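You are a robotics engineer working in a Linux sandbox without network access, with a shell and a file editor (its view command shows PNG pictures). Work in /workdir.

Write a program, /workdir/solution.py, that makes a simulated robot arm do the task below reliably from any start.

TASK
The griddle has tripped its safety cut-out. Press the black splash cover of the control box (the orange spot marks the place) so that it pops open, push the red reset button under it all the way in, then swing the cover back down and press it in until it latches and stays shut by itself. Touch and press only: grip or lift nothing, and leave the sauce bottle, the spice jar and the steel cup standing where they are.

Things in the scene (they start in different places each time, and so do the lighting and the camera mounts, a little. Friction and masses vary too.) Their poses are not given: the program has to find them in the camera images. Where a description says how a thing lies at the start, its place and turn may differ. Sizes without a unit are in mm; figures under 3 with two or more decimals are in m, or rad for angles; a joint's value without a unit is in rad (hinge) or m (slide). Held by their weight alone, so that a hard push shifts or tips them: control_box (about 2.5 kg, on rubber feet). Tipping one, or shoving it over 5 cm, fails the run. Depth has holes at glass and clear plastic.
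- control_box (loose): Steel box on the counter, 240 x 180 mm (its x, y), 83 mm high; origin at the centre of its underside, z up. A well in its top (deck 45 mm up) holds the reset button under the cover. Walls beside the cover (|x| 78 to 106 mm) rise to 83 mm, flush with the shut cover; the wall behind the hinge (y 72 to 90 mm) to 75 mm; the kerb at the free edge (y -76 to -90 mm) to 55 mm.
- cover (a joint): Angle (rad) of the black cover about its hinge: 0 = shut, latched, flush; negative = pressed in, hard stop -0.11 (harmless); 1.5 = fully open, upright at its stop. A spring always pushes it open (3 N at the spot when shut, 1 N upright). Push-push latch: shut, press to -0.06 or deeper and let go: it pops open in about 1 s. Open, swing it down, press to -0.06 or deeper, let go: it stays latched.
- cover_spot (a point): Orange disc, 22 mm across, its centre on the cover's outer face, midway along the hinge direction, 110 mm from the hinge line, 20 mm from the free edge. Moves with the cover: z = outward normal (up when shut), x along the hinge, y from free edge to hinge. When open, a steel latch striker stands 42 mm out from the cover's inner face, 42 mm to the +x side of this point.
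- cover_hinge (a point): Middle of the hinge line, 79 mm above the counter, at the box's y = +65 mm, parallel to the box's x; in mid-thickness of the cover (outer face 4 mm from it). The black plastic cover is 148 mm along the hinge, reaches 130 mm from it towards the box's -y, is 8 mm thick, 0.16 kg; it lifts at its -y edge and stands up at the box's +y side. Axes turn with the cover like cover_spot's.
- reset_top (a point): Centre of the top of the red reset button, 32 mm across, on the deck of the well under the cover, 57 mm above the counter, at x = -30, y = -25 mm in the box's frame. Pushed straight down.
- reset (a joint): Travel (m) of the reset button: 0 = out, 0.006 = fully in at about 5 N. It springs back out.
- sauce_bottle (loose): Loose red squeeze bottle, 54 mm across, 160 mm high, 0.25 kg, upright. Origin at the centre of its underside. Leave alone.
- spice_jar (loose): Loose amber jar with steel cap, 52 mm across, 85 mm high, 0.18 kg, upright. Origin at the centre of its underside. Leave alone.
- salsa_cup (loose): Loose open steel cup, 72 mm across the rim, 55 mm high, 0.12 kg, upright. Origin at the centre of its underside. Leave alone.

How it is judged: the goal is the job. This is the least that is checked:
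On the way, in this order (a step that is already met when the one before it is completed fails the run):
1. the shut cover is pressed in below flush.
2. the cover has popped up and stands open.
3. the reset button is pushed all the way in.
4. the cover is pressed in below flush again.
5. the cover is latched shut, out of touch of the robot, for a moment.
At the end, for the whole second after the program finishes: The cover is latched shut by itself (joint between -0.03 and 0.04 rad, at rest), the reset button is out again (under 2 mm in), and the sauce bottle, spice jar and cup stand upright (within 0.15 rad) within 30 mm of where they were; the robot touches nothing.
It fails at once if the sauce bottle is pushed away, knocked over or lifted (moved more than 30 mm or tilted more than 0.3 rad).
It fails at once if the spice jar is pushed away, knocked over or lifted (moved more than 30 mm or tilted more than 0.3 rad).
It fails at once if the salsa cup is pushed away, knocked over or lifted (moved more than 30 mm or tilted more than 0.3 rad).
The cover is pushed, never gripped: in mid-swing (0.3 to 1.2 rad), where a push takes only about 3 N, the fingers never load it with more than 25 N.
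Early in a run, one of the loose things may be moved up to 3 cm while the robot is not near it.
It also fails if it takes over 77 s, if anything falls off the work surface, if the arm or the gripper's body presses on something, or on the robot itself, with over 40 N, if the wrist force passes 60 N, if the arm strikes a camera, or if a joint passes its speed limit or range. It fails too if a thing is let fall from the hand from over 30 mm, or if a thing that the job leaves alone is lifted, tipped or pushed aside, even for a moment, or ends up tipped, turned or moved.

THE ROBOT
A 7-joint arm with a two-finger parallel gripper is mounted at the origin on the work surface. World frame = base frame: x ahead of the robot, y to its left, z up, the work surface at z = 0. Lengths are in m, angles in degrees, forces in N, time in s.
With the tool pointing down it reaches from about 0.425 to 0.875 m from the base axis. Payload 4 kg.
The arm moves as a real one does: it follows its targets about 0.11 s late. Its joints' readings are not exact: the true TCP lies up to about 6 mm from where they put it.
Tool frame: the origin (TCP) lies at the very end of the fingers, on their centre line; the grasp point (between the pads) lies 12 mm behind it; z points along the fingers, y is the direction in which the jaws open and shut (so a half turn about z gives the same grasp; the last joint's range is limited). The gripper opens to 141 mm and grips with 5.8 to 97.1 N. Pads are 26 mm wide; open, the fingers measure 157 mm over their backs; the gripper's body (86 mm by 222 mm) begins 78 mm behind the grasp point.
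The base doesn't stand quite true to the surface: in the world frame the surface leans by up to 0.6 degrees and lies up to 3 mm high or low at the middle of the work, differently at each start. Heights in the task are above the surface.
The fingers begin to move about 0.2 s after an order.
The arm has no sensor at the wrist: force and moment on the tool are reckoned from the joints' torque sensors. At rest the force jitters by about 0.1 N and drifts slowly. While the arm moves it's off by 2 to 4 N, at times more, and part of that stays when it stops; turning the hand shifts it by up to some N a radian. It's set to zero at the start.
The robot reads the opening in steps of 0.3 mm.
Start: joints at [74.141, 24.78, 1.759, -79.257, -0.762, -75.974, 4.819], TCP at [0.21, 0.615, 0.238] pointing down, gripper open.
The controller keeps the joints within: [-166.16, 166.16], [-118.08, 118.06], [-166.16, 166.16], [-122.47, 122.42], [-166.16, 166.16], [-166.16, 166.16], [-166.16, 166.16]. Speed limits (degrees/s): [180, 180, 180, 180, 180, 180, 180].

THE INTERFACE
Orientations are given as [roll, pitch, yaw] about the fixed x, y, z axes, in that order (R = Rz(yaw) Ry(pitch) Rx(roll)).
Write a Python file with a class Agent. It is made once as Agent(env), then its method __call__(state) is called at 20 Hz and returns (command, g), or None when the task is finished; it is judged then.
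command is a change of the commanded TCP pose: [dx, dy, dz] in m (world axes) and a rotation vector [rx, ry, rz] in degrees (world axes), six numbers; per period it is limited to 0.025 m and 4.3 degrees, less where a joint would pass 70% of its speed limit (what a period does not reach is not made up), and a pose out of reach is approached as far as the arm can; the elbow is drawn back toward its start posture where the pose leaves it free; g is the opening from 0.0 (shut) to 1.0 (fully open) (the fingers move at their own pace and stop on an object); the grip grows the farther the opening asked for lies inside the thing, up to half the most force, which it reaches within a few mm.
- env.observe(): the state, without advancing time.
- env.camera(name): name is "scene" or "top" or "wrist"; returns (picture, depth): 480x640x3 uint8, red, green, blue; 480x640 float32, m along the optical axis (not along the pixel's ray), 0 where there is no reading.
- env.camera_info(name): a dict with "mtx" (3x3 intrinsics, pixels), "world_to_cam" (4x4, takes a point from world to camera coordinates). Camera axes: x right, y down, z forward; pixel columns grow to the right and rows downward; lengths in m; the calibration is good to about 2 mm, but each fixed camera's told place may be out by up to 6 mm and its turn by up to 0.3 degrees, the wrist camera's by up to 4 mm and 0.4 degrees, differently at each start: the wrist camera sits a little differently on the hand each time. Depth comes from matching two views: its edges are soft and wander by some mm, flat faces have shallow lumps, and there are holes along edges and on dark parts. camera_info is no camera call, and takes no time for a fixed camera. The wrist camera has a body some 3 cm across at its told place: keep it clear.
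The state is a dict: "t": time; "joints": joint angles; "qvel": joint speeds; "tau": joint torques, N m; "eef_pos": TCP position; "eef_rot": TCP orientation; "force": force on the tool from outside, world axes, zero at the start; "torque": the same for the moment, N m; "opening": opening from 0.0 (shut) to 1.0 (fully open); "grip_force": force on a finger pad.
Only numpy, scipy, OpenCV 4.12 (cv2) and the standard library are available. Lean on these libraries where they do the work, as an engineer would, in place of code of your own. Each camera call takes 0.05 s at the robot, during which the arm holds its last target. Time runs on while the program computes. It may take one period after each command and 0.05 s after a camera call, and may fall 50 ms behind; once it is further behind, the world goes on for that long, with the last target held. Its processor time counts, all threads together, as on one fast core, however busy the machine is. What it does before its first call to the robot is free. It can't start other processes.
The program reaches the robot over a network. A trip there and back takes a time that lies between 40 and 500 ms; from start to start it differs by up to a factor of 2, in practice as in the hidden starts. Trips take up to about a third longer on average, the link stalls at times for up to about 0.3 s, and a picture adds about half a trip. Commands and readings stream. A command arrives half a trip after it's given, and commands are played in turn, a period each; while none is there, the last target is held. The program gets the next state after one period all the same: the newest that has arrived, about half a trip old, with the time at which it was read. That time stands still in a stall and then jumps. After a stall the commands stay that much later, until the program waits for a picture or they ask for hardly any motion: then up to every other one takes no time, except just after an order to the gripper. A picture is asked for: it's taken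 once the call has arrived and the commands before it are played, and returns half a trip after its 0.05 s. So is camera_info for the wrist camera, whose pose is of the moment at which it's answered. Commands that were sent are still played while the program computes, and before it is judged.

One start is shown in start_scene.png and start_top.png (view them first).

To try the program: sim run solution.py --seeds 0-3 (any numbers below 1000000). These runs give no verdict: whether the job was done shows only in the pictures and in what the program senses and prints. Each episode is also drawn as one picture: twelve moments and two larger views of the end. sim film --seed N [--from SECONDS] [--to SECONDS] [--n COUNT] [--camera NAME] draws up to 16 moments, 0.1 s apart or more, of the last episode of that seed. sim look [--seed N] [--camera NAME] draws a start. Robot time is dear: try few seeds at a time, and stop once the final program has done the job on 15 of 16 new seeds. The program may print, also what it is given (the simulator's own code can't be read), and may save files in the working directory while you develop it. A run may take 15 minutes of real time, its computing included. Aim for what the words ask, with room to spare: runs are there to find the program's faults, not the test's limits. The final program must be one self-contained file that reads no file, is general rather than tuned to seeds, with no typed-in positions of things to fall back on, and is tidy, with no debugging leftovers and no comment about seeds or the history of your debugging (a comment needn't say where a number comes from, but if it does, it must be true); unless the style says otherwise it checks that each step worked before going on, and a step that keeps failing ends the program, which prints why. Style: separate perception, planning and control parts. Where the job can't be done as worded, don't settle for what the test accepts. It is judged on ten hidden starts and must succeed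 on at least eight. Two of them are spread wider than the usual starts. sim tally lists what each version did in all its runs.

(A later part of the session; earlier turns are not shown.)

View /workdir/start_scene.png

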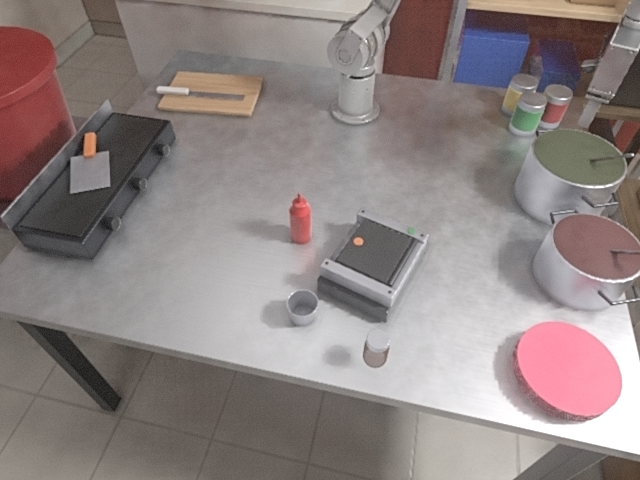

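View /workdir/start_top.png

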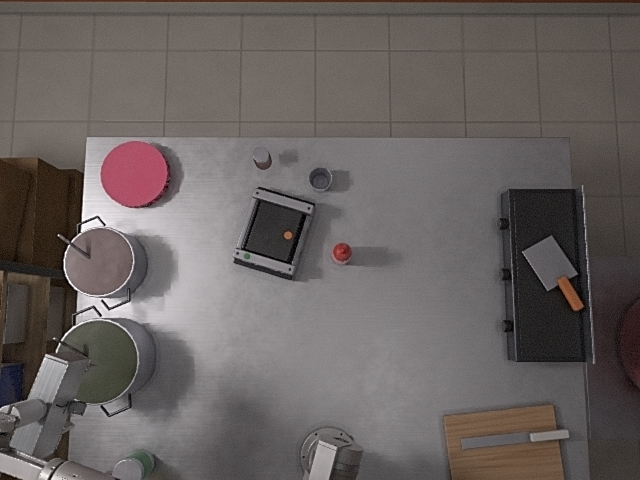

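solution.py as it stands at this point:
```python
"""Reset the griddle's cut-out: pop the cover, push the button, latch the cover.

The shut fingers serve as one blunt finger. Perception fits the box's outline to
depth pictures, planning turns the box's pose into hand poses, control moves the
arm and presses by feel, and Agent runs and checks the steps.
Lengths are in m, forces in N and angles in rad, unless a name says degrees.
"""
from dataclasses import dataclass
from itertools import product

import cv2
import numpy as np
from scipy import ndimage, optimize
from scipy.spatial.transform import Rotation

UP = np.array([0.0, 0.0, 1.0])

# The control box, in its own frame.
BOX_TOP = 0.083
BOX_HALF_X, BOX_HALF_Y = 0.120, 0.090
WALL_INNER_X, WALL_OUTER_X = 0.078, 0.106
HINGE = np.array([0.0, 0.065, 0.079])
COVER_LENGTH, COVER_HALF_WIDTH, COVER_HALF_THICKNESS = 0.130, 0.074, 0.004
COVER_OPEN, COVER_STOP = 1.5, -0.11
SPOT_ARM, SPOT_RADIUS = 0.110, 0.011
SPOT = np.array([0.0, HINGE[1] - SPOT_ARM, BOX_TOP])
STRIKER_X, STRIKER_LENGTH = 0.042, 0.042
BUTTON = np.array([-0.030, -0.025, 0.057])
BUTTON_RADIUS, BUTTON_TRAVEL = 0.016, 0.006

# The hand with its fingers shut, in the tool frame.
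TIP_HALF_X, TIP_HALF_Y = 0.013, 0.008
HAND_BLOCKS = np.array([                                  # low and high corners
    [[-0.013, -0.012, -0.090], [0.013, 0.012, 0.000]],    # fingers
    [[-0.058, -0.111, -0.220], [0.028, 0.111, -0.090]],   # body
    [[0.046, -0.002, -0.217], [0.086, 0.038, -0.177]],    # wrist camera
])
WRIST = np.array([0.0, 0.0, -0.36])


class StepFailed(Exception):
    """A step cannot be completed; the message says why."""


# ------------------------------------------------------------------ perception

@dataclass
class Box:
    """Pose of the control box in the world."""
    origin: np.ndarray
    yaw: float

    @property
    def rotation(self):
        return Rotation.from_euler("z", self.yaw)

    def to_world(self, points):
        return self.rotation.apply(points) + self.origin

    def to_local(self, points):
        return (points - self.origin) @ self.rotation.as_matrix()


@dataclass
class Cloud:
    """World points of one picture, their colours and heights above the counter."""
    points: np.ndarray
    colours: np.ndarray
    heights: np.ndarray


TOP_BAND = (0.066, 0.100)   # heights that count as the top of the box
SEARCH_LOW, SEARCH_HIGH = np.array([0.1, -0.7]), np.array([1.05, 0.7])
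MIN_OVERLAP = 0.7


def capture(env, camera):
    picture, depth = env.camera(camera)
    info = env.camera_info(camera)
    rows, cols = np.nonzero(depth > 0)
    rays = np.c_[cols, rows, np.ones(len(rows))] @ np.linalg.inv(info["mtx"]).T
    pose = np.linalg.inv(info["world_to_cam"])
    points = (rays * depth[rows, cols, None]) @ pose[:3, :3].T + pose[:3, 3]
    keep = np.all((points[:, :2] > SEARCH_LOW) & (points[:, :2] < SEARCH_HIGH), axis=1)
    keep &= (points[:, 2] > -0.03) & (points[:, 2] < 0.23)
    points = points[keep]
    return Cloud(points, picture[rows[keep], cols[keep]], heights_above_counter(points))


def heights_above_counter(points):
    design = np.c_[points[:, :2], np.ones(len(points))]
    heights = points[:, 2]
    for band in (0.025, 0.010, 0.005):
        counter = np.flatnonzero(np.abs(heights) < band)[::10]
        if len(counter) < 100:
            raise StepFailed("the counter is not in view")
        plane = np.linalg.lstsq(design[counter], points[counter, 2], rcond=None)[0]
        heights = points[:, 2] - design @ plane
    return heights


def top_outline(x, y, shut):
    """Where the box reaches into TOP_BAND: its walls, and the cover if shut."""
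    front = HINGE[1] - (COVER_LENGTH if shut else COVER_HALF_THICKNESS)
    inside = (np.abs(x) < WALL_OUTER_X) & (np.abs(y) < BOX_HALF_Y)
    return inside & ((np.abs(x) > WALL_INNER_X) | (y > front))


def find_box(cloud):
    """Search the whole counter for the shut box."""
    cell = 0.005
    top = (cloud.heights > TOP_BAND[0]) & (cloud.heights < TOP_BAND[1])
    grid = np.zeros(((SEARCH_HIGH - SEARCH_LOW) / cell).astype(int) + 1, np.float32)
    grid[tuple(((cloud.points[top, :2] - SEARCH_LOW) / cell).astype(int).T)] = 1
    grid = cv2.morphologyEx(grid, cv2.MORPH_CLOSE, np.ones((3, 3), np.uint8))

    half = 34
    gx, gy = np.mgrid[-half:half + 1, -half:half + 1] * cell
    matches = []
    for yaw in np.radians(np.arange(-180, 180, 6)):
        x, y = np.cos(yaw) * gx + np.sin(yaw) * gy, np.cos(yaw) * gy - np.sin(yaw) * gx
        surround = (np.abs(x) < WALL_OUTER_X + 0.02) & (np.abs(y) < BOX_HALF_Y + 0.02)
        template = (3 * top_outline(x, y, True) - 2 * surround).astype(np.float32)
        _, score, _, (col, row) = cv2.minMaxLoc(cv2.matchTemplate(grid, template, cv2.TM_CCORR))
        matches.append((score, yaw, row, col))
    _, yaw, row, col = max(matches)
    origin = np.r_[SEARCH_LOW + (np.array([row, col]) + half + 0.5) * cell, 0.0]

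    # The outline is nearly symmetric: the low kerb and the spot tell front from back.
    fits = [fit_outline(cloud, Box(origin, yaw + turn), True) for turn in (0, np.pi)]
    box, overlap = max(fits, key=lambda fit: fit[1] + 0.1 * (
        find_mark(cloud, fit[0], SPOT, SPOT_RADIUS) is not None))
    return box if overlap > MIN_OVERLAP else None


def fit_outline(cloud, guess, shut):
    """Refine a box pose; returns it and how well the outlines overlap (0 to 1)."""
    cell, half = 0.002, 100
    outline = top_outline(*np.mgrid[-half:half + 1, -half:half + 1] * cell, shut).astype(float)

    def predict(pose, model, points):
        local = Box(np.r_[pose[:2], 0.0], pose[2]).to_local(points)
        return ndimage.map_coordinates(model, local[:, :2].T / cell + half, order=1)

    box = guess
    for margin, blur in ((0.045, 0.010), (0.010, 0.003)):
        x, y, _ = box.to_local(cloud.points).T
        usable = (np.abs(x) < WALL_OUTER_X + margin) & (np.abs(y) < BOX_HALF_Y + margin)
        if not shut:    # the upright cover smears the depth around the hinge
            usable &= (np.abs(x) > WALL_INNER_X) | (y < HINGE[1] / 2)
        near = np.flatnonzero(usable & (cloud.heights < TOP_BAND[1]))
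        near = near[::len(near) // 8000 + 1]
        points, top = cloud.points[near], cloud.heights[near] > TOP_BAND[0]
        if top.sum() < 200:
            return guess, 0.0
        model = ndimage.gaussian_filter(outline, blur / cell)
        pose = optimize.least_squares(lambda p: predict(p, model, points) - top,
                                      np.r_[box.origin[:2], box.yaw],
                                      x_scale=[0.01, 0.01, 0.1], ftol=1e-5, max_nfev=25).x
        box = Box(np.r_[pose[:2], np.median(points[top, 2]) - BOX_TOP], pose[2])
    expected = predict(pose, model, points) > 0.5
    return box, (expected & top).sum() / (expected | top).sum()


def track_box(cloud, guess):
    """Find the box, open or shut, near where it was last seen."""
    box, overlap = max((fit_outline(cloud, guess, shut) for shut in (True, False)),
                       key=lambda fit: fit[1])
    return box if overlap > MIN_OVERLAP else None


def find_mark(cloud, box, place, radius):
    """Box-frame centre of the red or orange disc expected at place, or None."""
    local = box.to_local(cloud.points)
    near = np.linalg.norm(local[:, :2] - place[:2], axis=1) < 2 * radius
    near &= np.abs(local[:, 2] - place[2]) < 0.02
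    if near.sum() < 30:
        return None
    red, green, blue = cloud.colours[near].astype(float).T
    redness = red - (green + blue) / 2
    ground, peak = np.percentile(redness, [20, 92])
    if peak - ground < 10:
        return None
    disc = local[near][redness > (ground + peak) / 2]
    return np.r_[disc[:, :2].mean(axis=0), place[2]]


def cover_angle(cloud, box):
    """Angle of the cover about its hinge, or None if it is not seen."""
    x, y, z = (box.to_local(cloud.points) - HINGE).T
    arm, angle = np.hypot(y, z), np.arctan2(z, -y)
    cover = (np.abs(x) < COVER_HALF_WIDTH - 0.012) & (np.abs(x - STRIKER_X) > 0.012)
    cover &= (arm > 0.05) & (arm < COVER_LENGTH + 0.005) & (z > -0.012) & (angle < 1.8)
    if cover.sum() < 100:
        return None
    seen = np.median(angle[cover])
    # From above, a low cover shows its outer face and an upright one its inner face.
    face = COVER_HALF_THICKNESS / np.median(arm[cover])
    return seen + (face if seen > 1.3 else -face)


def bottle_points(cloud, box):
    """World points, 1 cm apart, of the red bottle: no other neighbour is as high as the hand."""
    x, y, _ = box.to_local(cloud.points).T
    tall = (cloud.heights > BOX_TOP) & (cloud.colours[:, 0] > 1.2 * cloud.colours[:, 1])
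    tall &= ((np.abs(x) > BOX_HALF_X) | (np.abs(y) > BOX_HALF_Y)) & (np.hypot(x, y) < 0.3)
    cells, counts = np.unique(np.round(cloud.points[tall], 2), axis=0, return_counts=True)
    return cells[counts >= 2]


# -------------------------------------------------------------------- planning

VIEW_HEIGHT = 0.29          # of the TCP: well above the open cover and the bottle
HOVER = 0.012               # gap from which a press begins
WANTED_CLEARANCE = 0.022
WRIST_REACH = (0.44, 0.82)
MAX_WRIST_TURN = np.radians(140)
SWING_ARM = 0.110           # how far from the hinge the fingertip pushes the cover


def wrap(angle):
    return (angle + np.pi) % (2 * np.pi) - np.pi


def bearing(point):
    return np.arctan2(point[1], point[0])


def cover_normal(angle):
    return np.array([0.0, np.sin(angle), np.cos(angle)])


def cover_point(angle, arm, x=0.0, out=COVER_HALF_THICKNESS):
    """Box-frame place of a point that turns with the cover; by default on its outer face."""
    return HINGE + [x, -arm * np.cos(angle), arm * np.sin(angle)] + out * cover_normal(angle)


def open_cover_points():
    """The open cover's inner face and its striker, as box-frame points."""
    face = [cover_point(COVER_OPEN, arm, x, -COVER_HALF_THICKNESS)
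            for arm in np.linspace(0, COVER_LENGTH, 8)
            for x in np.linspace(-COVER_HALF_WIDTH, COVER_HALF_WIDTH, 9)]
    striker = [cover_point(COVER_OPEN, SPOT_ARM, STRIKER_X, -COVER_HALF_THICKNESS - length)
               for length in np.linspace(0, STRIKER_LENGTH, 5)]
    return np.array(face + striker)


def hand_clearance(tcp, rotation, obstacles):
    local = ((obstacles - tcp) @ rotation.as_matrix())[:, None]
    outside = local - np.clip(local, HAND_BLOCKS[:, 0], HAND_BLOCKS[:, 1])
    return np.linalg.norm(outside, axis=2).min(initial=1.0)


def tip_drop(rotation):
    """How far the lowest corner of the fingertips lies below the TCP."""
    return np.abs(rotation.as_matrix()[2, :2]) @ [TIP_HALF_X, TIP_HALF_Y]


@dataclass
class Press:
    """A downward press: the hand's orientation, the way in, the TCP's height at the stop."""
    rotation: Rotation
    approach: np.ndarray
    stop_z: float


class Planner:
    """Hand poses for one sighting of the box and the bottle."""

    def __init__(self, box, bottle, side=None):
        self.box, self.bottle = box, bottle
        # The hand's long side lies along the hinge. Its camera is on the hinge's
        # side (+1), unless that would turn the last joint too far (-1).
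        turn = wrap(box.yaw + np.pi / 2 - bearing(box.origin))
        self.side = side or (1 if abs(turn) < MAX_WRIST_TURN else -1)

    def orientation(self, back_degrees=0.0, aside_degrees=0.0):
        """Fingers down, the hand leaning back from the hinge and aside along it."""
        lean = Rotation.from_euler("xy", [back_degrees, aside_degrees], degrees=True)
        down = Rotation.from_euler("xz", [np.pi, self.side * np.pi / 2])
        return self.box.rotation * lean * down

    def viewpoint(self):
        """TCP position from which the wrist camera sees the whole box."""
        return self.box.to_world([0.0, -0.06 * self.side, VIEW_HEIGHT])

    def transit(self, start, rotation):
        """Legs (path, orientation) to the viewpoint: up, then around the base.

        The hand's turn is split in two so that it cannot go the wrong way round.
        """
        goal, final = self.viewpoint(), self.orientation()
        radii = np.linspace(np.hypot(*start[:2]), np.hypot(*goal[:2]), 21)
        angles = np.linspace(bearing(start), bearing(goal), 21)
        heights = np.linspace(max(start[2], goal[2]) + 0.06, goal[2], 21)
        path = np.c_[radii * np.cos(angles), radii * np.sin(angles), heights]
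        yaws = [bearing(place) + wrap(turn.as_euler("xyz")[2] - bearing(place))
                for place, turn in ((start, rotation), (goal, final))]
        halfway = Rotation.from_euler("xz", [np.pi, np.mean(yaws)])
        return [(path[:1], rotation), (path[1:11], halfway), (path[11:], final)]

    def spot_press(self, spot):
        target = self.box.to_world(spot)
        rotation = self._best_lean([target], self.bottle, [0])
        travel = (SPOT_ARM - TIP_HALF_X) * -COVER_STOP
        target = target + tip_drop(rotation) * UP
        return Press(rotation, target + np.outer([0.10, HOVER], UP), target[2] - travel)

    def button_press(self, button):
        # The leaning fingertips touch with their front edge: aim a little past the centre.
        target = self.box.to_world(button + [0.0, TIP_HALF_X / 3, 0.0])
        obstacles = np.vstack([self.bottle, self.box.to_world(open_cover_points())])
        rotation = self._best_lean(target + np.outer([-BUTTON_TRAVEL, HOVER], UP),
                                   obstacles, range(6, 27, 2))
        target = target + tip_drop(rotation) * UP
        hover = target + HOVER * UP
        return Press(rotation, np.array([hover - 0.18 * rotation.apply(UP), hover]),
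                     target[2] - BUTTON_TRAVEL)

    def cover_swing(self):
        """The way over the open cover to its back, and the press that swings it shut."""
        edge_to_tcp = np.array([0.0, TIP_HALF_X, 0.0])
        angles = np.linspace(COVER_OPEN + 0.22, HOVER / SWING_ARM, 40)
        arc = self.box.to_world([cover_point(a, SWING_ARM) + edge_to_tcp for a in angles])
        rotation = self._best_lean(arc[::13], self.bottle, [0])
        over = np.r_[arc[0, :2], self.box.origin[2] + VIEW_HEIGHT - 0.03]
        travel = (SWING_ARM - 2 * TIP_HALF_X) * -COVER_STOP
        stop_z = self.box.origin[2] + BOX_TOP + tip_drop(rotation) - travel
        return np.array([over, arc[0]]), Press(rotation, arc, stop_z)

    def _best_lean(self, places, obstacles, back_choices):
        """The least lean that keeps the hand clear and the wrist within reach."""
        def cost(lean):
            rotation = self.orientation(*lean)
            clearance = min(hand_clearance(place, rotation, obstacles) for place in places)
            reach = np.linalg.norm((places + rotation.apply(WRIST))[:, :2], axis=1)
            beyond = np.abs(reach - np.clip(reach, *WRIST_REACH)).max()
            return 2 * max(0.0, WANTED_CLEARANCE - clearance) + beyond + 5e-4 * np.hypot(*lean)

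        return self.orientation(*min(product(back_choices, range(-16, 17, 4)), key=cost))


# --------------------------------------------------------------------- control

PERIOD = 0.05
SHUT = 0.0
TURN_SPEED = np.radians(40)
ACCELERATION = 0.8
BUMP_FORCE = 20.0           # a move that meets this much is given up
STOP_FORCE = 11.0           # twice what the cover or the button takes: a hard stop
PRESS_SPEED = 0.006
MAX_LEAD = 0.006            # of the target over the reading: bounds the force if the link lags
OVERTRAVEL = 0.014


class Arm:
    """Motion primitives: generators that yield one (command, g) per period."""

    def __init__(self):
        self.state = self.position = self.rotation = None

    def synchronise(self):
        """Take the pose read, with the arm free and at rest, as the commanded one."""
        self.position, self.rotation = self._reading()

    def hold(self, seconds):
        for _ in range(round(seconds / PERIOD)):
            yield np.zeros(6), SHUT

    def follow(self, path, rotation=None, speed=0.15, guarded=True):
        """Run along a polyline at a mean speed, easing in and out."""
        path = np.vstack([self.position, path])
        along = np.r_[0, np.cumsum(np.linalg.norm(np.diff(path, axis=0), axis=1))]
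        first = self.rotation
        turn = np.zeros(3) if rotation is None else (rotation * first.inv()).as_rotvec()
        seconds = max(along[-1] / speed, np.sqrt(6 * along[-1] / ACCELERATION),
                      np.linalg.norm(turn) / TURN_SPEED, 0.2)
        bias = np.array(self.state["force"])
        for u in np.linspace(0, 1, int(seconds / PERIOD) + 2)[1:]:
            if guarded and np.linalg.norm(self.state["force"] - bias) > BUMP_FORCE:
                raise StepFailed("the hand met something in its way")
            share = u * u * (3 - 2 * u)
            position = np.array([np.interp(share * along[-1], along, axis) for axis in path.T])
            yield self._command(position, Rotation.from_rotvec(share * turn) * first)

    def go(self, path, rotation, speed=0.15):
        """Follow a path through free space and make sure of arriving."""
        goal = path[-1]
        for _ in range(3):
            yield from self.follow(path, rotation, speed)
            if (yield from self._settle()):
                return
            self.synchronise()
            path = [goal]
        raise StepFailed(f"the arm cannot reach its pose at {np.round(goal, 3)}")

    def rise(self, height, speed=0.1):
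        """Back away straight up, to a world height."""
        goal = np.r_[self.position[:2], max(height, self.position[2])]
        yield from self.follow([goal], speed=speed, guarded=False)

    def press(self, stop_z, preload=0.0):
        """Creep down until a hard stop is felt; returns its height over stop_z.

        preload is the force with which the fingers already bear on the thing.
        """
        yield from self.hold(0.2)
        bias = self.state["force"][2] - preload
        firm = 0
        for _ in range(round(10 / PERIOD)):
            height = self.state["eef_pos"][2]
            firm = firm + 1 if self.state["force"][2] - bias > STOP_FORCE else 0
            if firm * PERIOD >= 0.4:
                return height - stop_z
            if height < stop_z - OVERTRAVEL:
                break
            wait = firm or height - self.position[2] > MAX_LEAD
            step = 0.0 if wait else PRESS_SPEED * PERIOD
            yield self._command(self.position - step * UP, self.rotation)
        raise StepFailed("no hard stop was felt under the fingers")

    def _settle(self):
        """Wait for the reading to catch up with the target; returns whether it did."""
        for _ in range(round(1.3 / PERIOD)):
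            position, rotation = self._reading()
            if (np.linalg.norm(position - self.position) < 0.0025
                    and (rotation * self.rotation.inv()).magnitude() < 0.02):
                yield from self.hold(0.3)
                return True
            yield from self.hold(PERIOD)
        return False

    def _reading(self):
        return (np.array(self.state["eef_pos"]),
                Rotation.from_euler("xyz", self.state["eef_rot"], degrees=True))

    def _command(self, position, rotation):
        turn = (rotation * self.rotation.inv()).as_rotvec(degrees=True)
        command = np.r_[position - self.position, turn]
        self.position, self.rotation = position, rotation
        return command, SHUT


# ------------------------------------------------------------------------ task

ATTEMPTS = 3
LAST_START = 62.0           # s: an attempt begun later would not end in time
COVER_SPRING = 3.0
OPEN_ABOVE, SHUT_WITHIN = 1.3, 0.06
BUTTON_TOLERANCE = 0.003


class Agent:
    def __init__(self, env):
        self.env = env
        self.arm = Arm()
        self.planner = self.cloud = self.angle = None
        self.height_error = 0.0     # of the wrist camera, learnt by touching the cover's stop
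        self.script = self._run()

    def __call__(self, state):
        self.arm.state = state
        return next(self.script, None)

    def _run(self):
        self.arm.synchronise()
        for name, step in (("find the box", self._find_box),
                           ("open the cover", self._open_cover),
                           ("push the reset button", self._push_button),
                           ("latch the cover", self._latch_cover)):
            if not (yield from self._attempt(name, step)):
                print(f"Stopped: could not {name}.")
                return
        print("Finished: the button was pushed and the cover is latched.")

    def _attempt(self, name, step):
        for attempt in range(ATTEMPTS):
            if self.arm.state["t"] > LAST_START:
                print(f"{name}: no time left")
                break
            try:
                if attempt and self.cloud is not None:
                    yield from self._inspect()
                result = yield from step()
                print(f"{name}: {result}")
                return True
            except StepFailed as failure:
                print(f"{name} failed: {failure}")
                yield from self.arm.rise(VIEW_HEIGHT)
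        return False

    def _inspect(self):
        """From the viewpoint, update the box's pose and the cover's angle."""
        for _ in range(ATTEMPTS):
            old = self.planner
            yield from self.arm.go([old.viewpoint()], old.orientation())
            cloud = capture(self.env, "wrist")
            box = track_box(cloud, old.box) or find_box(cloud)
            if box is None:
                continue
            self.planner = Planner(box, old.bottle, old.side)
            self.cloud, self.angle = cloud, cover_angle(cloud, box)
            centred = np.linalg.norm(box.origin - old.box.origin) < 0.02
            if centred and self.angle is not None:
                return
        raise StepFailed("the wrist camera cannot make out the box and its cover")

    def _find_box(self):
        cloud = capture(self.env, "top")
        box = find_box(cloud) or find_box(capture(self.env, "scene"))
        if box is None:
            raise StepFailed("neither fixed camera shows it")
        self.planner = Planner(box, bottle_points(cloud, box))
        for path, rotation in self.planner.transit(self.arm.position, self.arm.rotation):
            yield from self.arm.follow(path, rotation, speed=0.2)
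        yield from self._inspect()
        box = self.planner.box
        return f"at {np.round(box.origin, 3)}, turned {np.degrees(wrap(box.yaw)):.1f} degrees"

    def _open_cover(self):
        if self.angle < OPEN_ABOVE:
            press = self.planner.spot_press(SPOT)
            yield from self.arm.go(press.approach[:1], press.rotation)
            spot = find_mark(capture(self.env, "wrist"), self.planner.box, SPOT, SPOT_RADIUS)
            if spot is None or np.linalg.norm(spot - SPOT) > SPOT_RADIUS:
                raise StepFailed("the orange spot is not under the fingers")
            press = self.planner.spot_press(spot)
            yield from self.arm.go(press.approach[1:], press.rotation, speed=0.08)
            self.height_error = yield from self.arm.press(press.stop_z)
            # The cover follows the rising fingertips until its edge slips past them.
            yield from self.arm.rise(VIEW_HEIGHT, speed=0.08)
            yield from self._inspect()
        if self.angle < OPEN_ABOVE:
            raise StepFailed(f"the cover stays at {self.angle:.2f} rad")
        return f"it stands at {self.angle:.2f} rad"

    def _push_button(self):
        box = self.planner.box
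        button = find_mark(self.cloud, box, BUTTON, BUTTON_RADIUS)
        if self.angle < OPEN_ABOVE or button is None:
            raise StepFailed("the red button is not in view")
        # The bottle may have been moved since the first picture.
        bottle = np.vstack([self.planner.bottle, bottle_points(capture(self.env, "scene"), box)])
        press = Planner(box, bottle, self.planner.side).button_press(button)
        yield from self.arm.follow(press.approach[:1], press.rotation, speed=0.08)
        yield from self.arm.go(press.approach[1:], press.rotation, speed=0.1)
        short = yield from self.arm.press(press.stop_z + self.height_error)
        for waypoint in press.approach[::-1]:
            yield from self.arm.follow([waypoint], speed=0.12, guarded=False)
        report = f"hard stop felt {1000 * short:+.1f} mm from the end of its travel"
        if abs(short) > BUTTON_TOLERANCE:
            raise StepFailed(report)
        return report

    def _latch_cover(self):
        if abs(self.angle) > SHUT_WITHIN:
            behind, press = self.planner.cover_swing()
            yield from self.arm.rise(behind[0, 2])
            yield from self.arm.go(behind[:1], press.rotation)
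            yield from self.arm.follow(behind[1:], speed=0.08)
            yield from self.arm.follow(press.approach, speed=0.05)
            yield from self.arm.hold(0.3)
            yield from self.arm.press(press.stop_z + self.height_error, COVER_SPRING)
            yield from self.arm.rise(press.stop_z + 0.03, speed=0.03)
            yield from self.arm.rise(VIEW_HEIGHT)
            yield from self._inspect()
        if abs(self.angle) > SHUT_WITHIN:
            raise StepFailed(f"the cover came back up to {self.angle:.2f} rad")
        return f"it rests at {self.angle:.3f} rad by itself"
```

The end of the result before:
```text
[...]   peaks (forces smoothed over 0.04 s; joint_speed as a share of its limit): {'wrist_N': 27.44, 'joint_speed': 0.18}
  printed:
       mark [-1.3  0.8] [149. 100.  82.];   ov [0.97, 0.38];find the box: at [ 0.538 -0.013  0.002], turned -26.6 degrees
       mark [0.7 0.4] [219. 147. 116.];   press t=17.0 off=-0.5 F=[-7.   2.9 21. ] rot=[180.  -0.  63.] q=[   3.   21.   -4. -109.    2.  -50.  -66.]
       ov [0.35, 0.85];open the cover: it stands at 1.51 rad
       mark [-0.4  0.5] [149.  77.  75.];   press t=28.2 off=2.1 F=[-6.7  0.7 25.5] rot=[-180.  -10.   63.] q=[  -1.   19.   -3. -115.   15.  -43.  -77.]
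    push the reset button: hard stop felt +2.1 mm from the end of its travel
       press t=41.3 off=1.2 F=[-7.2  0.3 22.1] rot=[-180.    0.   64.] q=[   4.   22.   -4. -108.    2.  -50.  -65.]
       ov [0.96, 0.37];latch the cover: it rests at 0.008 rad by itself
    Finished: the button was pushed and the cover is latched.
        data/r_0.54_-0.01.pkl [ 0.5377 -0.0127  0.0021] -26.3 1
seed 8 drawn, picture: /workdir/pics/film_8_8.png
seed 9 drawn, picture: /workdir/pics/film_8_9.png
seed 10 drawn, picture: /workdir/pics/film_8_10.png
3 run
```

```bash
cd /workdir; cat > fz.py <<'E'
import pickle,sys,numpy as np,cv2
out=[]
for f in sys.argv[1:]:
    L=pickle.load(open(f,'rb'));S=[s for s,_ in L['st']];t=np.array([s['t'] for s in S]);F=np.array([s['force'] for s in S]);P=np.array([s['eef_pos'] for s in S])
    z=(P[:,2]-L['box'][0][2])*1000;im=np.full((300,1600,3),255,'u1')
    for v in range(44,98,2):cv2.line(im,((v-44)*30,0),((v-44)*30,300),(220,)*3);cv2.putText(im,str(v),((v-44)*30,295),0,.4,(0,0,0))
    for v in(0,5,10,20):cv2.line(im,(0,240-v*9),(1600,240-v*9),(200,)*3)
    for i in range(1,len(t)):
        if z[i]<97 and z[i]<=z[i-1]+.02:cv2.circle(im,(int((z[i]-44)*30),int(240-F[i,2]*9)),2,(255,0,0) if t[i]<21 else (0,0,255) if t[i]<35 else (0,150,0),-1)
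    cv2.putText(im,f,(1300,20),0,.5,(0,0,0));out.append(im)
cv2.imwrite('m2.png',np.vstack(out))
E
python3 fz.py data/r_*.pkl; python3 plot.py data/r_*.pkl; sim film --seed 3 --from 24 --to 34 --n 6 --camera scene
```

View /workdir/m2.png

View /workdir/pics/film_5_3.png

```text
picture: /workdir/pics/part_1_3.png
```

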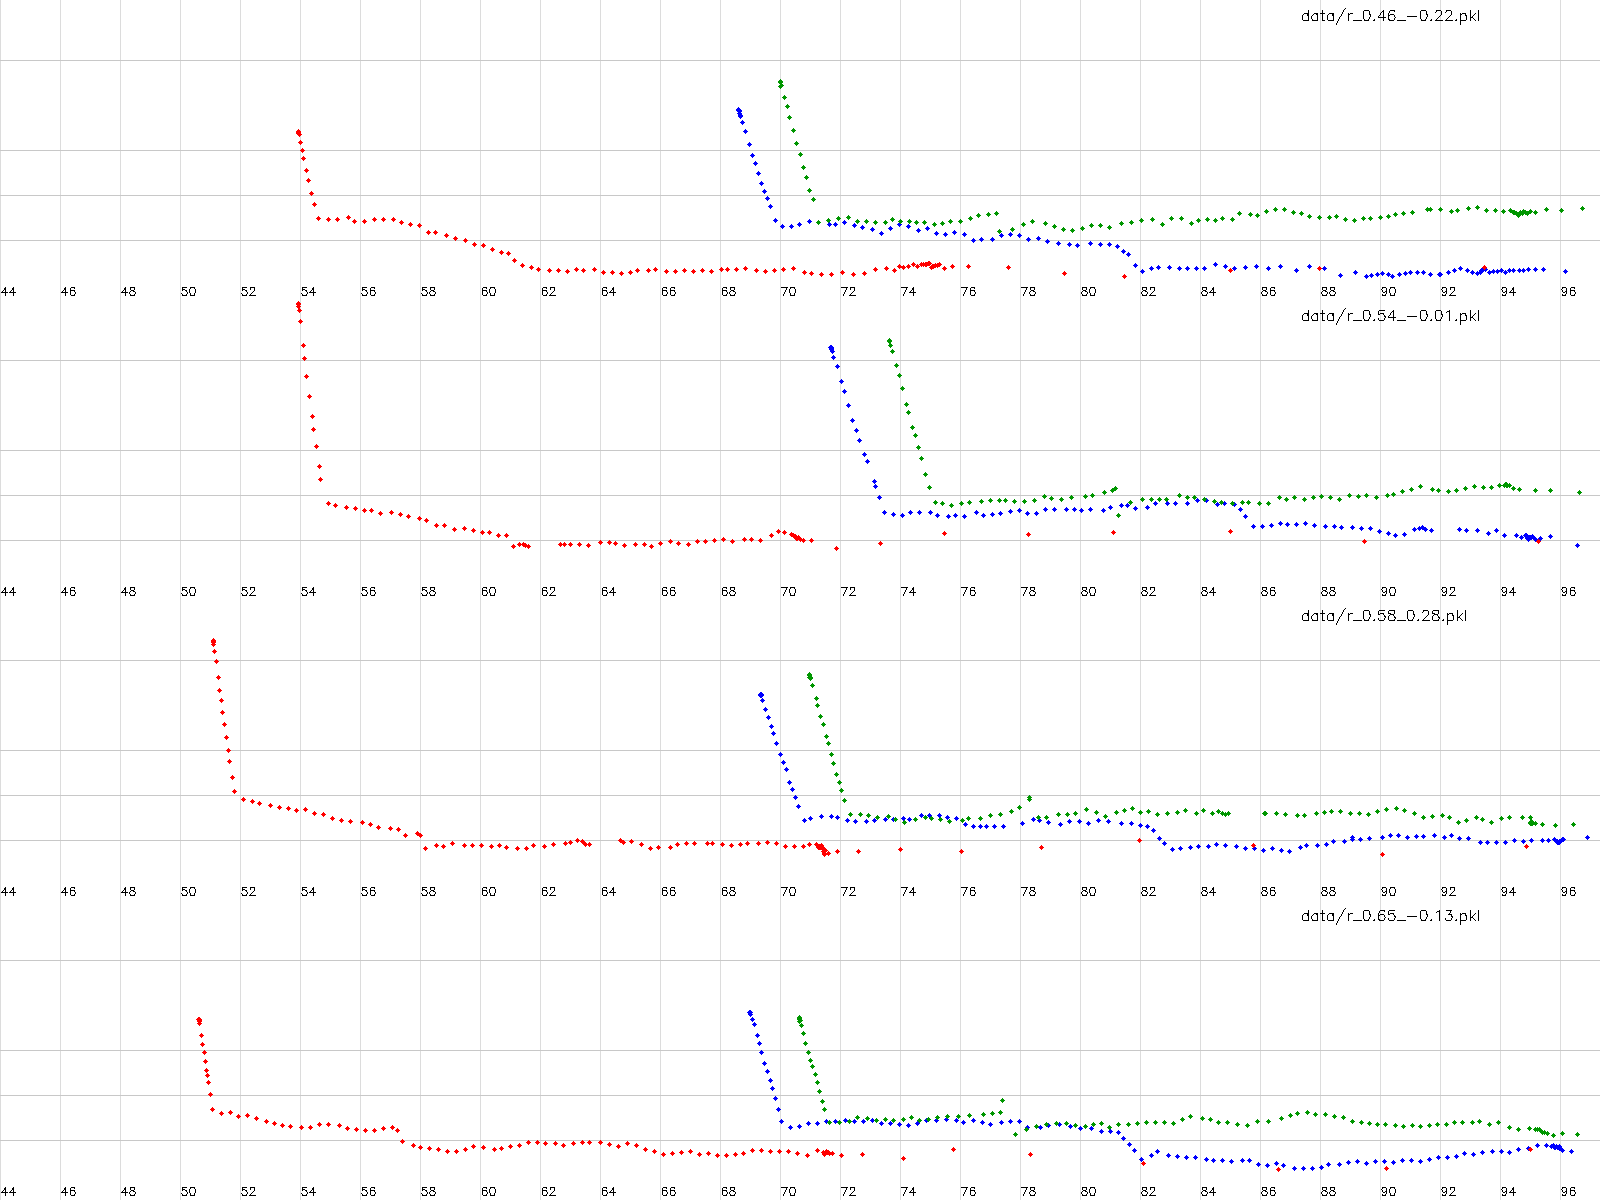

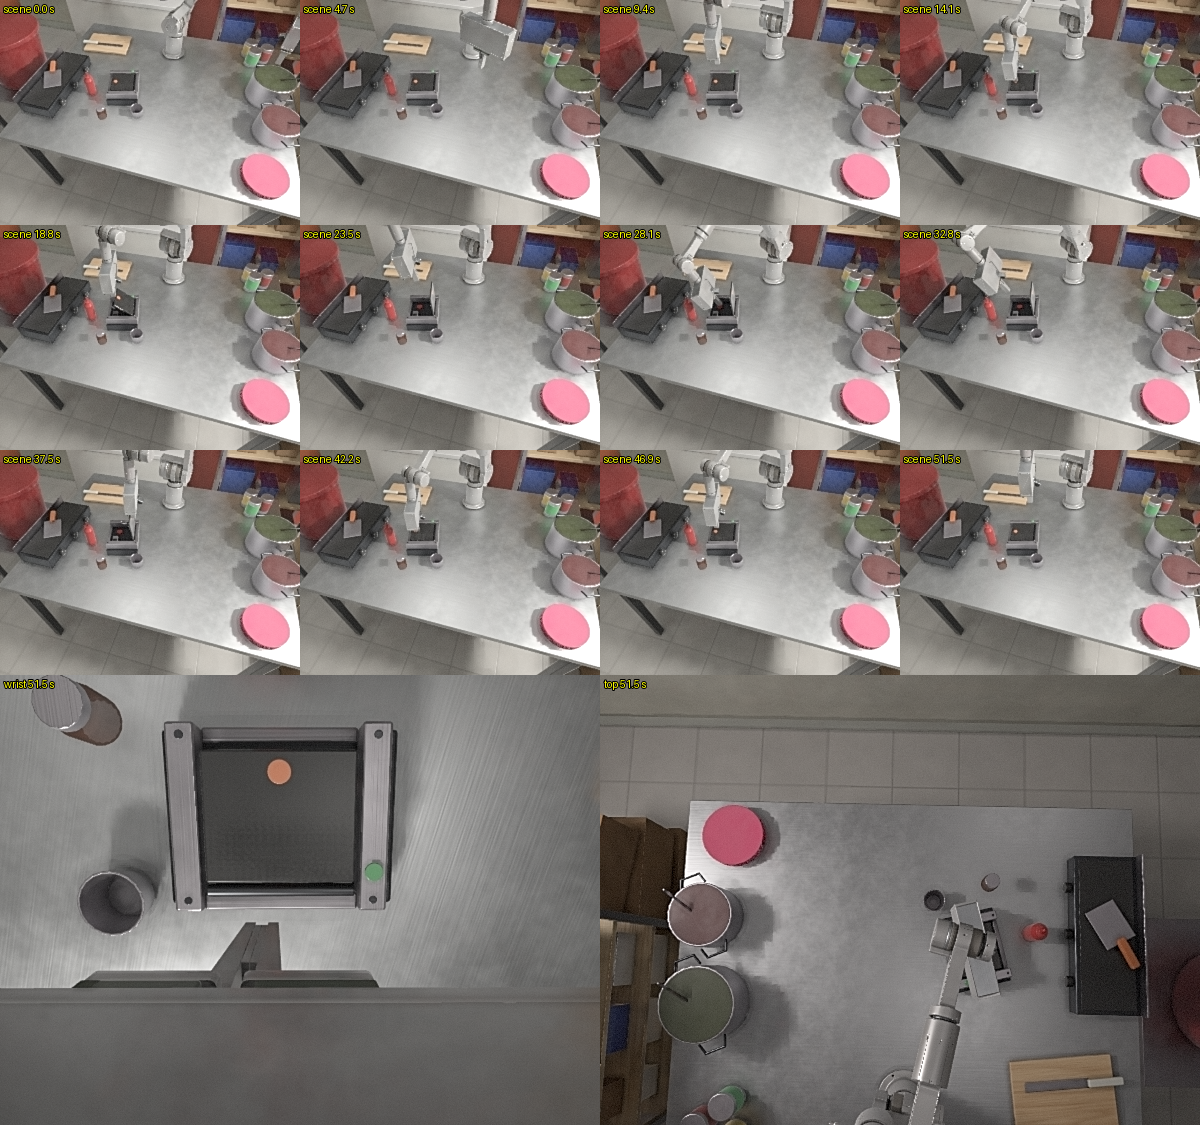

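```bash
cd /workdir; python3 - <<'E'
s=open('solution.py').read()
def rep(a,b):
    global s
    assert s.count(a)==1,a
    s=s.replace(a,b)
rep("    [[-0.058, -0.111, -0.220], [0.028, 0.111, -0.090]],   # body\n","    [[-0.028, -0.111, -0.220], [0.028, 0.111, -0.090]],   # body\n    [[-0.058, -0.030, -0.140], [0.000, 0.030, -0.090]],   # stub on the body's side\n")
rep("WANTED_CLEARANCE = 0.022","WANTED_CLEARANCE = 0.025")
rep("HOVER = 0.012 ","HOVER = 0.010 ")
rep("""PRESS_SPEED = 0.006
MAX_LEAD = 0.006            # of the target over the reading: bounds the force if the link lags
""","""PRESS_SPEED, CRAWL_SPEED = 0.005, 0.001
MAX_LEAD = 0.003            # a target this far ahead of the reading only crawls: the link may lag
""")
a=s.index("        firm = 0\n");b=s.index("        raise StepFailed(\"no hard stop")
s=s[:a]+'''        slack = self.state["eef_pos"][2] - self.position[2]
        firm = []   # heights read since the force passed STOP_FORCE
        for _ in range(round(12 / PERIOD)):
            height = self.state["eef_pos"][2]
            firm = firm + [height] if self.state["force"][2] - bias > STOP_FORCE else []
            if len(firm) * PERIOD >= 0.4:
                return firm[0] - stop_z
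            if height < stop_z - OVERTRAVEL:
                break
            lead = height - self.position[2] - slack
            speed = 0.0 if firm else CRAWL_SPEED if lead > MAX_LEAD else PRESS_SPEED
            yield self._command(self.position - speed * PERIOD * UP, self.rotation)
'''+s[b:]
open('solution.py','w').write(s)
E
cat solution.py dbg_tail.py > dbg.py; sed 's/np.radians(140)/np.radians(10)/' dbg.py > flip.py
cat >> flip.py <<'E'
_n=[0];_p2=Arm.press
def _skip(s,*a):
    _n[0]+=1
    if _n[0]==3: print('   INJECTED: latch press skipped'); return 0.
    return (yield from _p2(s,*a))
Arm.press=_skip
E
rm data/r_*; sim run flip.py --seeds 9; sim run dbg.py --seeds 10; python3 plot.py data/r_*.pkl; sed -n 195,500p solution.py
```

View /workdir/m.png

```text
seed 9: ran (64.15 s, 1.37 s of it while the program computed)
  peaks (forces smoothed over 0.04 s; joint_speed as a share of its limit): {'wrist_N': 16.93, 'joint_speed': 0.17}
  printed:
       mark [0.1 1.8] [149.   97.5  73. ];   ov [0.97, 0.37];find the box: at [ 0.652 -0.133  0.004], turned 28.1 degrees
       mark [-0.7 -0.1] [183. 119.  91.];   press t=17.8 off=-3.0 F=[-8.3 -1.9 12.1] rot=[180.  -0. -61.] q=[-12.  36.   2. -83.  -1. -60.  52.]
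       ov [0.34, 0.86];open the cover: it stands at 1.53 rad
       mark [0.4 2. ] [123.  67.  66.];   press t=31.6 off=1.1 F=[-7.   0.1 12.8] rot=[180.  12. -62.] q=[-19.  39.   6. -82.   5. -68.  45.]
    push the reset button: hard stop felt +1.1 mm from the end of its travel
       INJECTED: latch press skipped
       ov [0.34, 0.85];latch the cover failed: the cover came back up to 1.52 rad
       ov [0.34, 0.86];   press t=57.6 off=0.4 F=[-10.3  -2.6  14.2] rot=[-180.    0.  -62.] q=[-11.  36.   2. -85.  -1. -60.  53.]
       ov [0.97, 0.37];latch the cover: it rests at 0.009 rad by itself
    Finished: the button was pushed and the cover is latched.
        data/r_0.65_-0.13.pkl [ 0.6512 -0.1307  0.0037] 28.5 -1
seed 9 drawn, picture: /workdir/pics/film_9_9.png
1 run
seed 10: ran (48.12 s, 0.72 s of it while the program computed)
  peaks (forces smoothed over 0.04 s; joint_speed as a share of its limit): {'wrist_N': 24.08, 'joint_speed': 0.2}
  printed:
       mark [-1.3  0.8] [149. 100.  82.];   ov [0.97, 0.38];find the box: at [ 0.538 -0.013  0.002], turned -26.6 degrees
       mark [0.7 0.4] [219. 147. 116.];   press t=17.2 off=0.4 F=[-6.6  3.  18.8] rot=[180.  -0.  63.] q=[   3.   21.   -4. -109.    2.  -50.  -66.]
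       ov [0.35, 0.85];open the cover: it stands at 1.51 rad
       mark [-0.6  0.6] [149.  77.  75.];   press t=28.7 off=1.6 F=[-6.   1.3 23.2] rot=[-180.  -12.   64.] q=[  -3.   19.   -3. -115.   18.  -43.  -81.]
    push the reset button: hard stop felt +1.6 mm from the end of its travel
       press t=42.2 off=1.0 F=[-4.4  2.  17.9] rot=[-180.    0.   64.] q=[   4.   22.   -4. -108.    2.  -50.  -65.]
       ov [0.97, 0.38];latch the cover: it rests at 0.008 rad by itself
    Finished: the button was pushed and the cover is latched.
        data/r_0.54_-0.01.pkl [ 0.5381 -0.0126  0.0021] -26.4 1
seed 10 drawn, picture: /workdir/pics/film_10_10.png
1 run
    if cover.sum() < 100:
        return None
    seen = np.median(angle[cover])
    # From above, a low cover shows its outer face and an upright one its inner face.
    face = COVER_HALF_THICKNESS / np.median(arm[cover])
    return seen + (face if seen > 1.3 else -face)


def bottle_points(cloud, box):
    """World points, 1 cm apart, of the red bottle: no other neighbour is as high as the hand."""
    x, y, _ = box.to_local(cloud.points).T
    tall = (cloud.heights > BOX_TOP) & (cloud.colours[:, 0] > 1.2 * cloud.colours[:, 1])
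    tall &= ((np.abs(x) > BOX_HALF_X) | (np.abs(y) > BOX_HALF_Y)) & (np.hypot(x, y) < 0.3)
    cells, counts = np.unique(np.round(cloud.points[tall], 2), axis=0, return_counts=True)
    return cells[counts >= 2]


# -------------------------------------------------------------------- planning

VIEW_HEIGHT = 0.29          # of the TCP: well above the open cover and the bottle
HOVER = 0.010               # gap from which a press begins
WANTED_CLEARANCE = 0.025
WRIST_REACH = (0.44, 0.82)
MAX_WRIST_TURN = np.radians(140)
SWING_ARM = 0.110           # how far from the hinge the fingertip pushes the cover


def wrap(angle):
    return (angle + np.pi) % (2 * np.pi) - np.pi


def bearing(point):
    return np.arctan2(point[1], point[0])


def cover_normal(angle):
    return np.array([0.0, np.sin(angle), np.cos(angle)])


def cover_point(angle, arm, x=0.0, out=COVER_HALF_THICKNESS):
    """Box-frame place of a point that turns with the cover; by default on its outer face."""
    return HINGE + [x, -arm * np.cos(angle), arm * np.sin(angle)] + out * cover_normal(angle)


def open_cover_points():
    """The open cover's inner face and its striker, as box-frame points."""
    face = [cover_point(COVER_OPEN, arm, x, -COVER_HALF_THICKNESS)
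            for arm in np.linspace(0, COVER_LENGTH, 8)
            for x in np.linspace(-COVER_HALF_WIDTH, COVER_HALF_WIDTH, 9)]
    striker = [cover_point(COVER_OPEN, SPOT_ARM, STRIKER_X, -COVER_HALF_THICKNESS - length)
               for length in np.linspace(0, STRIKER_LENGTH, 5)]
    return np.array(face + striker)


def hand_clearance(tcp, rotation, obstacles):
    local = ((obstacles - tcp) @ rotation.as_matrix())[:, None]
    outside = local - np.clip(local, HAND_BLOCKS[:, 0], HAND_BLOCKS[:, 1])
    return np.linalg.norm(outside, axis=2).min(initial=1.0)


def tip_drop(rotation):
    """How far the lowest corner of the fingertips lies below the TCP."""
    return np.abs(rotation.as_matrix()[2, :2]) @ [TIP_HALF_X, TIP_HALF_Y]


@dataclass
class Press:
    """A downward press: the hand's orientation, the way in, the TCP's height at the stop."""
    rotation: Rotation
    approach: np.ndarray
    stop_z: float


class Planner:
    """Hand poses for one sighting of the box and the bottle."""

    def __init__(self, box, bottle, side=None):
        self.box, self.bottle = box, bottle
        # The hand's long side lies along the hinge. Its camera is on the hinge's
        # side (+1), unless that would turn the last joint too far (-1).
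        turn = wrap(box.yaw + np.pi / 2 - bearing(box.origin))
        self.side = side or (1 if abs(turn) < MAX_WRIST_TURN else -1)

    def orientation(self, back_degrees=0.0, aside_degrees=0.0):
        """Fingers down, the hand leaning back from the hinge and aside along it."""
        lean = Rotation.from_euler("xy", [back_degrees, aside_degrees], degrees=True)
        down = Rotation.from_euler("xz", [np.pi, self.side * np.pi / 2])
        return self.box.rotation * lean * down

    def viewpoint(self):
        """TCP position from which the wrist camera sees the whole box."""
        return self.box.to_world([0.0, -0.06 * self.side, VIEW_HEIGHT])

    def transit(self, start, rotation):
        """Legs (path, orientation) to the viewpoint: up, then around the base.

        The hand's turn is split in two so that it cannot go the wrong way round.
        """
        goal, final = self.viewpoint(), self.orientation()
        radii = np.linspace(np.hypot(*start[:2]), np.hypot(*goal[:2]), 21)
        angles = np.linspace(bearing(start), bearing(goal), 21)
        heights = np.linspace(max(start[2], goal[2]) + 0.06, goal[2], 21)
        path = np.c_[radii * np.cos(angles), radii * np.sin(angles), heights]
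        yaws = [bearing(place) + wrap(turn.as_euler("xyz")[2] - bearing(place))
                for place, turn in ((start, rotation), (goal, final))]
        halfway = Rotation.from_euler("xz", [np.pi, np.mean(yaws)])
        return [(path[:1], rotation), (path[1:11], halfway), (path[11:], final)]

    def spot_press(self, spot):
        target = self.box.to_world(spot)
        rotation = self._best_lean([target], self.bottle, [0])
        travel = (SPOT_ARM - TIP_HALF_X) * -COVER_STOP
        target = target + tip_drop(rotation) * UP
        return Press(rotation, target + np.outer([0.10, HOVER], UP), target[2] - travel)

    def button_press(self, button):
        # The leaning fingertips touch with their front edge: aim a little past the centre.
        target = self.box.to_world(button + [0.0, TIP_HALF_X / 3, 0.0])
        obstacles = np.vstack([self.bottle, self.box.to_world(open_cover_points())])
        rotation = self._best_lean(target + np.outer([-BUTTON_TRAVEL, HOVER], UP),
                                   obstacles, range(6, 27, 2))
        target = target + tip_drop(rotation) * UP
        hover = target + HOVER * UP
        return Press(rotation, np.array([hover - 0.18 * rotation.apply(UP), hover]),
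                     target[2] - BUTTON_TRAVEL)

    def cover_swing(self):
        """The way over the open cover to its back, and the press that swings it shut."""
        edge_to_tcp = np.array([0.0, TIP_HALF_X, 0.0])
        angles = np.linspace(COVER_OPEN + 0.22, HOVER / SWING_ARM, 40)
        arc = self.box.to_world([cover_point(a, SWING_ARM) + edge_to_tcp for a in angles])
        rotation = self._best_lean(arc[::13], self.bottle, [0])
        over = np.r_[arc[0, :2], self.box.origin[2] + VIEW_HEIGHT - 0.03]
        travel = (SWING_ARM - 2 * TIP_HALF_X) * -COVER_STOP
        stop_z = self.box.origin[2] + BOX_TOP + tip_drop(rotation) - travel
        return np.array([over, arc[0]]), Press(rotation, arc, stop_z)

    def _best_lean(self, places, obstacles, back_choices):
        """The least lean that keeps the hand clear and the wrist within reach."""
        def cost(lean):
            rotation = self.orientation(*lean)
            clearance = min(hand_clearance(place, rotation, obstacles) for place in places)
            reach = np.linalg.norm((places + rotation.apply(WRIST))[:, :2], axis=1)
            beyond = np.abs(reach - np.clip(reach, *WRIST_REACH)).max()
            return 2 * max(0.0, WANTED_CLEARANCE - clearance) + beyond + 5e-4 * np.hypot(*lean)

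        return self.orientation(*min(product(back_choices, range(-16, 17, 4)), key=cost))


# --------------------------------------------------------------------- control

PERIOD = 0.05
SHUT = 0.0
TURN_SPEED = np.radians(40)
ACCELERATION = 0.8
BUMP_FORCE = 20.0           # a move that meets this much is given up
STOP_FORCE = 11.0           # twice what the cover or the button takes: a hard stop
PRESS_SPEED, CRAWL_SPEED = 0.005, 0.001
MAX_LEAD = 0.003            # a target this far ahead of the reading only crawls: the link may lag
OVERTRAVEL = 0.014


class Arm:
    """Motion primitives: generators that yield one (command, g) per period."""

    def __init__(self):
        self.state = self.position = self.rotation = None

    def synchronise(self):
        """Take the pose read, with the arm free and at rest, as the commanded one."""
        self.position, self.rotation = self._reading()

    def hold(self, seconds):
        for _ in range(round(seconds / PERIOD)):
            yield np.zeros(6), SHUT

    def follow(self, path, rotation=None, speed=0.15, guarded=True):
        """Run along a polyline at a mean speed, easing in and out."""
        path = np.vstack([self.position, path])
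        along = np.r_[0, np.cumsum(np.linalg.norm(np.diff(path, axis=0), axis=1))]
        first = self.rotation
        turn = np.zeros(3) if rotation is None else (rotation * first.inv()).as_rotvec()
        seconds = max(along[-1] / speed, np.sqrt(6 * along[-1] / ACCELERATION),
                      np.linalg.norm(turn) / TURN_SPEED, 0.2)
        bias = np.array(self.state["force"])
        for u in np.linspace(0, 1, int(seconds / PERIOD) + 2)[1:]:
            if guarded and np.linalg.norm(self.state["force"] - bias) > BUMP_FORCE:
                raise StepFailed("the hand met something in its way")
            share = u * u * (3 - 2 * u)
            position = np.array([np.interp(share * along[-1], along, axis) for axis in path.T])
            yield self._command(position, Rotation.from_rotvec(share * turn) * first)

    def go(self, path, rotation, speed=0.15):
        """Follow a path through free space and make sure of arriving."""
        goal = path[-1]
        for _ in range(3):
            yield from self.follow(path, rotation, speed)
            if (yield from self._settle()):
                return
            self.synchronise()
            path = [goal]
        raise StepFailed(f"the arm cannot reach its pose at {np.round(goal, 3)}")

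    def rise(self, height, speed=0.1):
        """Back away straight up, to a world height."""
        goal = np.r_[self.position[:2], max(height, self.position[2])]
        yield from self.follow([goal], speed=speed, guarded=False)

    def press(self, stop_z, preload=0.0):
        """Creep down until a hard stop is felt; returns its height over stop_z.

        preload is the force with which the fingers already bear on the thing.
        """
        yield from self.hold(0.2)
        bias = self.state["force"][2] - preload
        slack = self.state["eef_pos"][2] - self.position[2]
        firm = []   # heights read since the force passed STOP_FORCE
        for _ in range(round(12 / PERIOD)):
            height = self.state["eef_pos"][2]
            firm = firm + [height] if self.state["force"][2] - bias > STOP_FORCE else []
            if len(firm) * PERIOD >= 0.4:
                return firm[0] - stop_z
            if height < stop_z - OVERTRAVEL:
                break
            lead = height - self.position[2] - slack
            speed = 0.0 if firm else CRAWL_SPEED if lead > MAX_LEAD else PRESS_SPEED
            yield self._command(self.position - speed * PERIOD * UP, self.rotation)
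        raise StepFailed("no hard stop was felt under the fingers")

    def _settle(self):
        """Wait for the reading to catch up with the target; returns whether it did."""
        for _ in range(round(1.3 / PERIOD)):
            position, rotation = self._reading()
            if (np.linalg.norm(position - self.position) < 0.0025
                    and (rotation * self.rotation.inv()).magnitude() < 0.02):
                yield from self.hold(0.3)
                return True
            yield from self.hold(PERIOD)
        return False

    def _reading(self):
        return (np.array(self.state["eef_pos"]),
                Rotation.from_euler("xyz", self.state["eef_rot"], degrees=True))

    def _command(self, position, rotation):
        turn = (rotation * self.rotation.inv()).as_rotvec(degrees=True)
        command = np.r_[position - self.position, turn]
        self.position, self.rotation = position, rotation
        return command, SHUT


# ------------------------------------------------------------------------ task

ATTEMPTS = 3
LAST_START = 62.0           # s: an attempt begun later would not end in time
COVER_SPRING = 3.0
OPEN_ABOVE, SHUT_WITHIN = 1.3, 0.06
BUTTON_TOLERANCE = 0.003


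class Agent:
    def __init__(self, env):
        self.env = env
        self.arm = Arm()
        self.planner = self.cloud = self.angle = None
        self.height_error = 0.0     # of the wrist camera, learnt by touching the cover's stop
        self.script = self._run()

    def __call__(self, state):
        self.arm.state = state
        return next(self.script, None)

    def _run(self):
        self.arm.synchronise()
        for name, step in (("find the box", self._find_box),
                           ("open the cover", self._open_cover),
                           ("push the reset button", self._push_button),
                           ("latch the cover", self._latch_cover)):
            if not (yield from self._attempt(name, step)):
                print(f"Stopped: could not {name}.")
                return
        print("Finished: the button was pushed and the cover is latched.")

    def _attempt(self, name, step):
        for attempt in range(ATTEMPTS):
            if self.arm.state["t"] > LAST_START:
                print(f"{name}: no time left")
                break
            try:
                if attempt and self.cloud is not None:
                    yield from self._inspect()
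                result = yield from step()
                print(f"{name}: {result}")
                return True
            except StepFailed as failure:
                print(f"{name} failed: {failure}")
                yield from self.arm.rise(VIEW_HEIGHT)
        return False

    def _inspect(self):
        """From the viewpoint, update the box's pose and the cover's angle."""
        for _ in range(ATTEMPTS):
            old = self.planner
            yield from self.arm.go([old.viewpoint()], old.orientation())
            cloud = capture(self.env, "wrist")
            box = track_box(cloud, old.box) or find_box(cloud)
```

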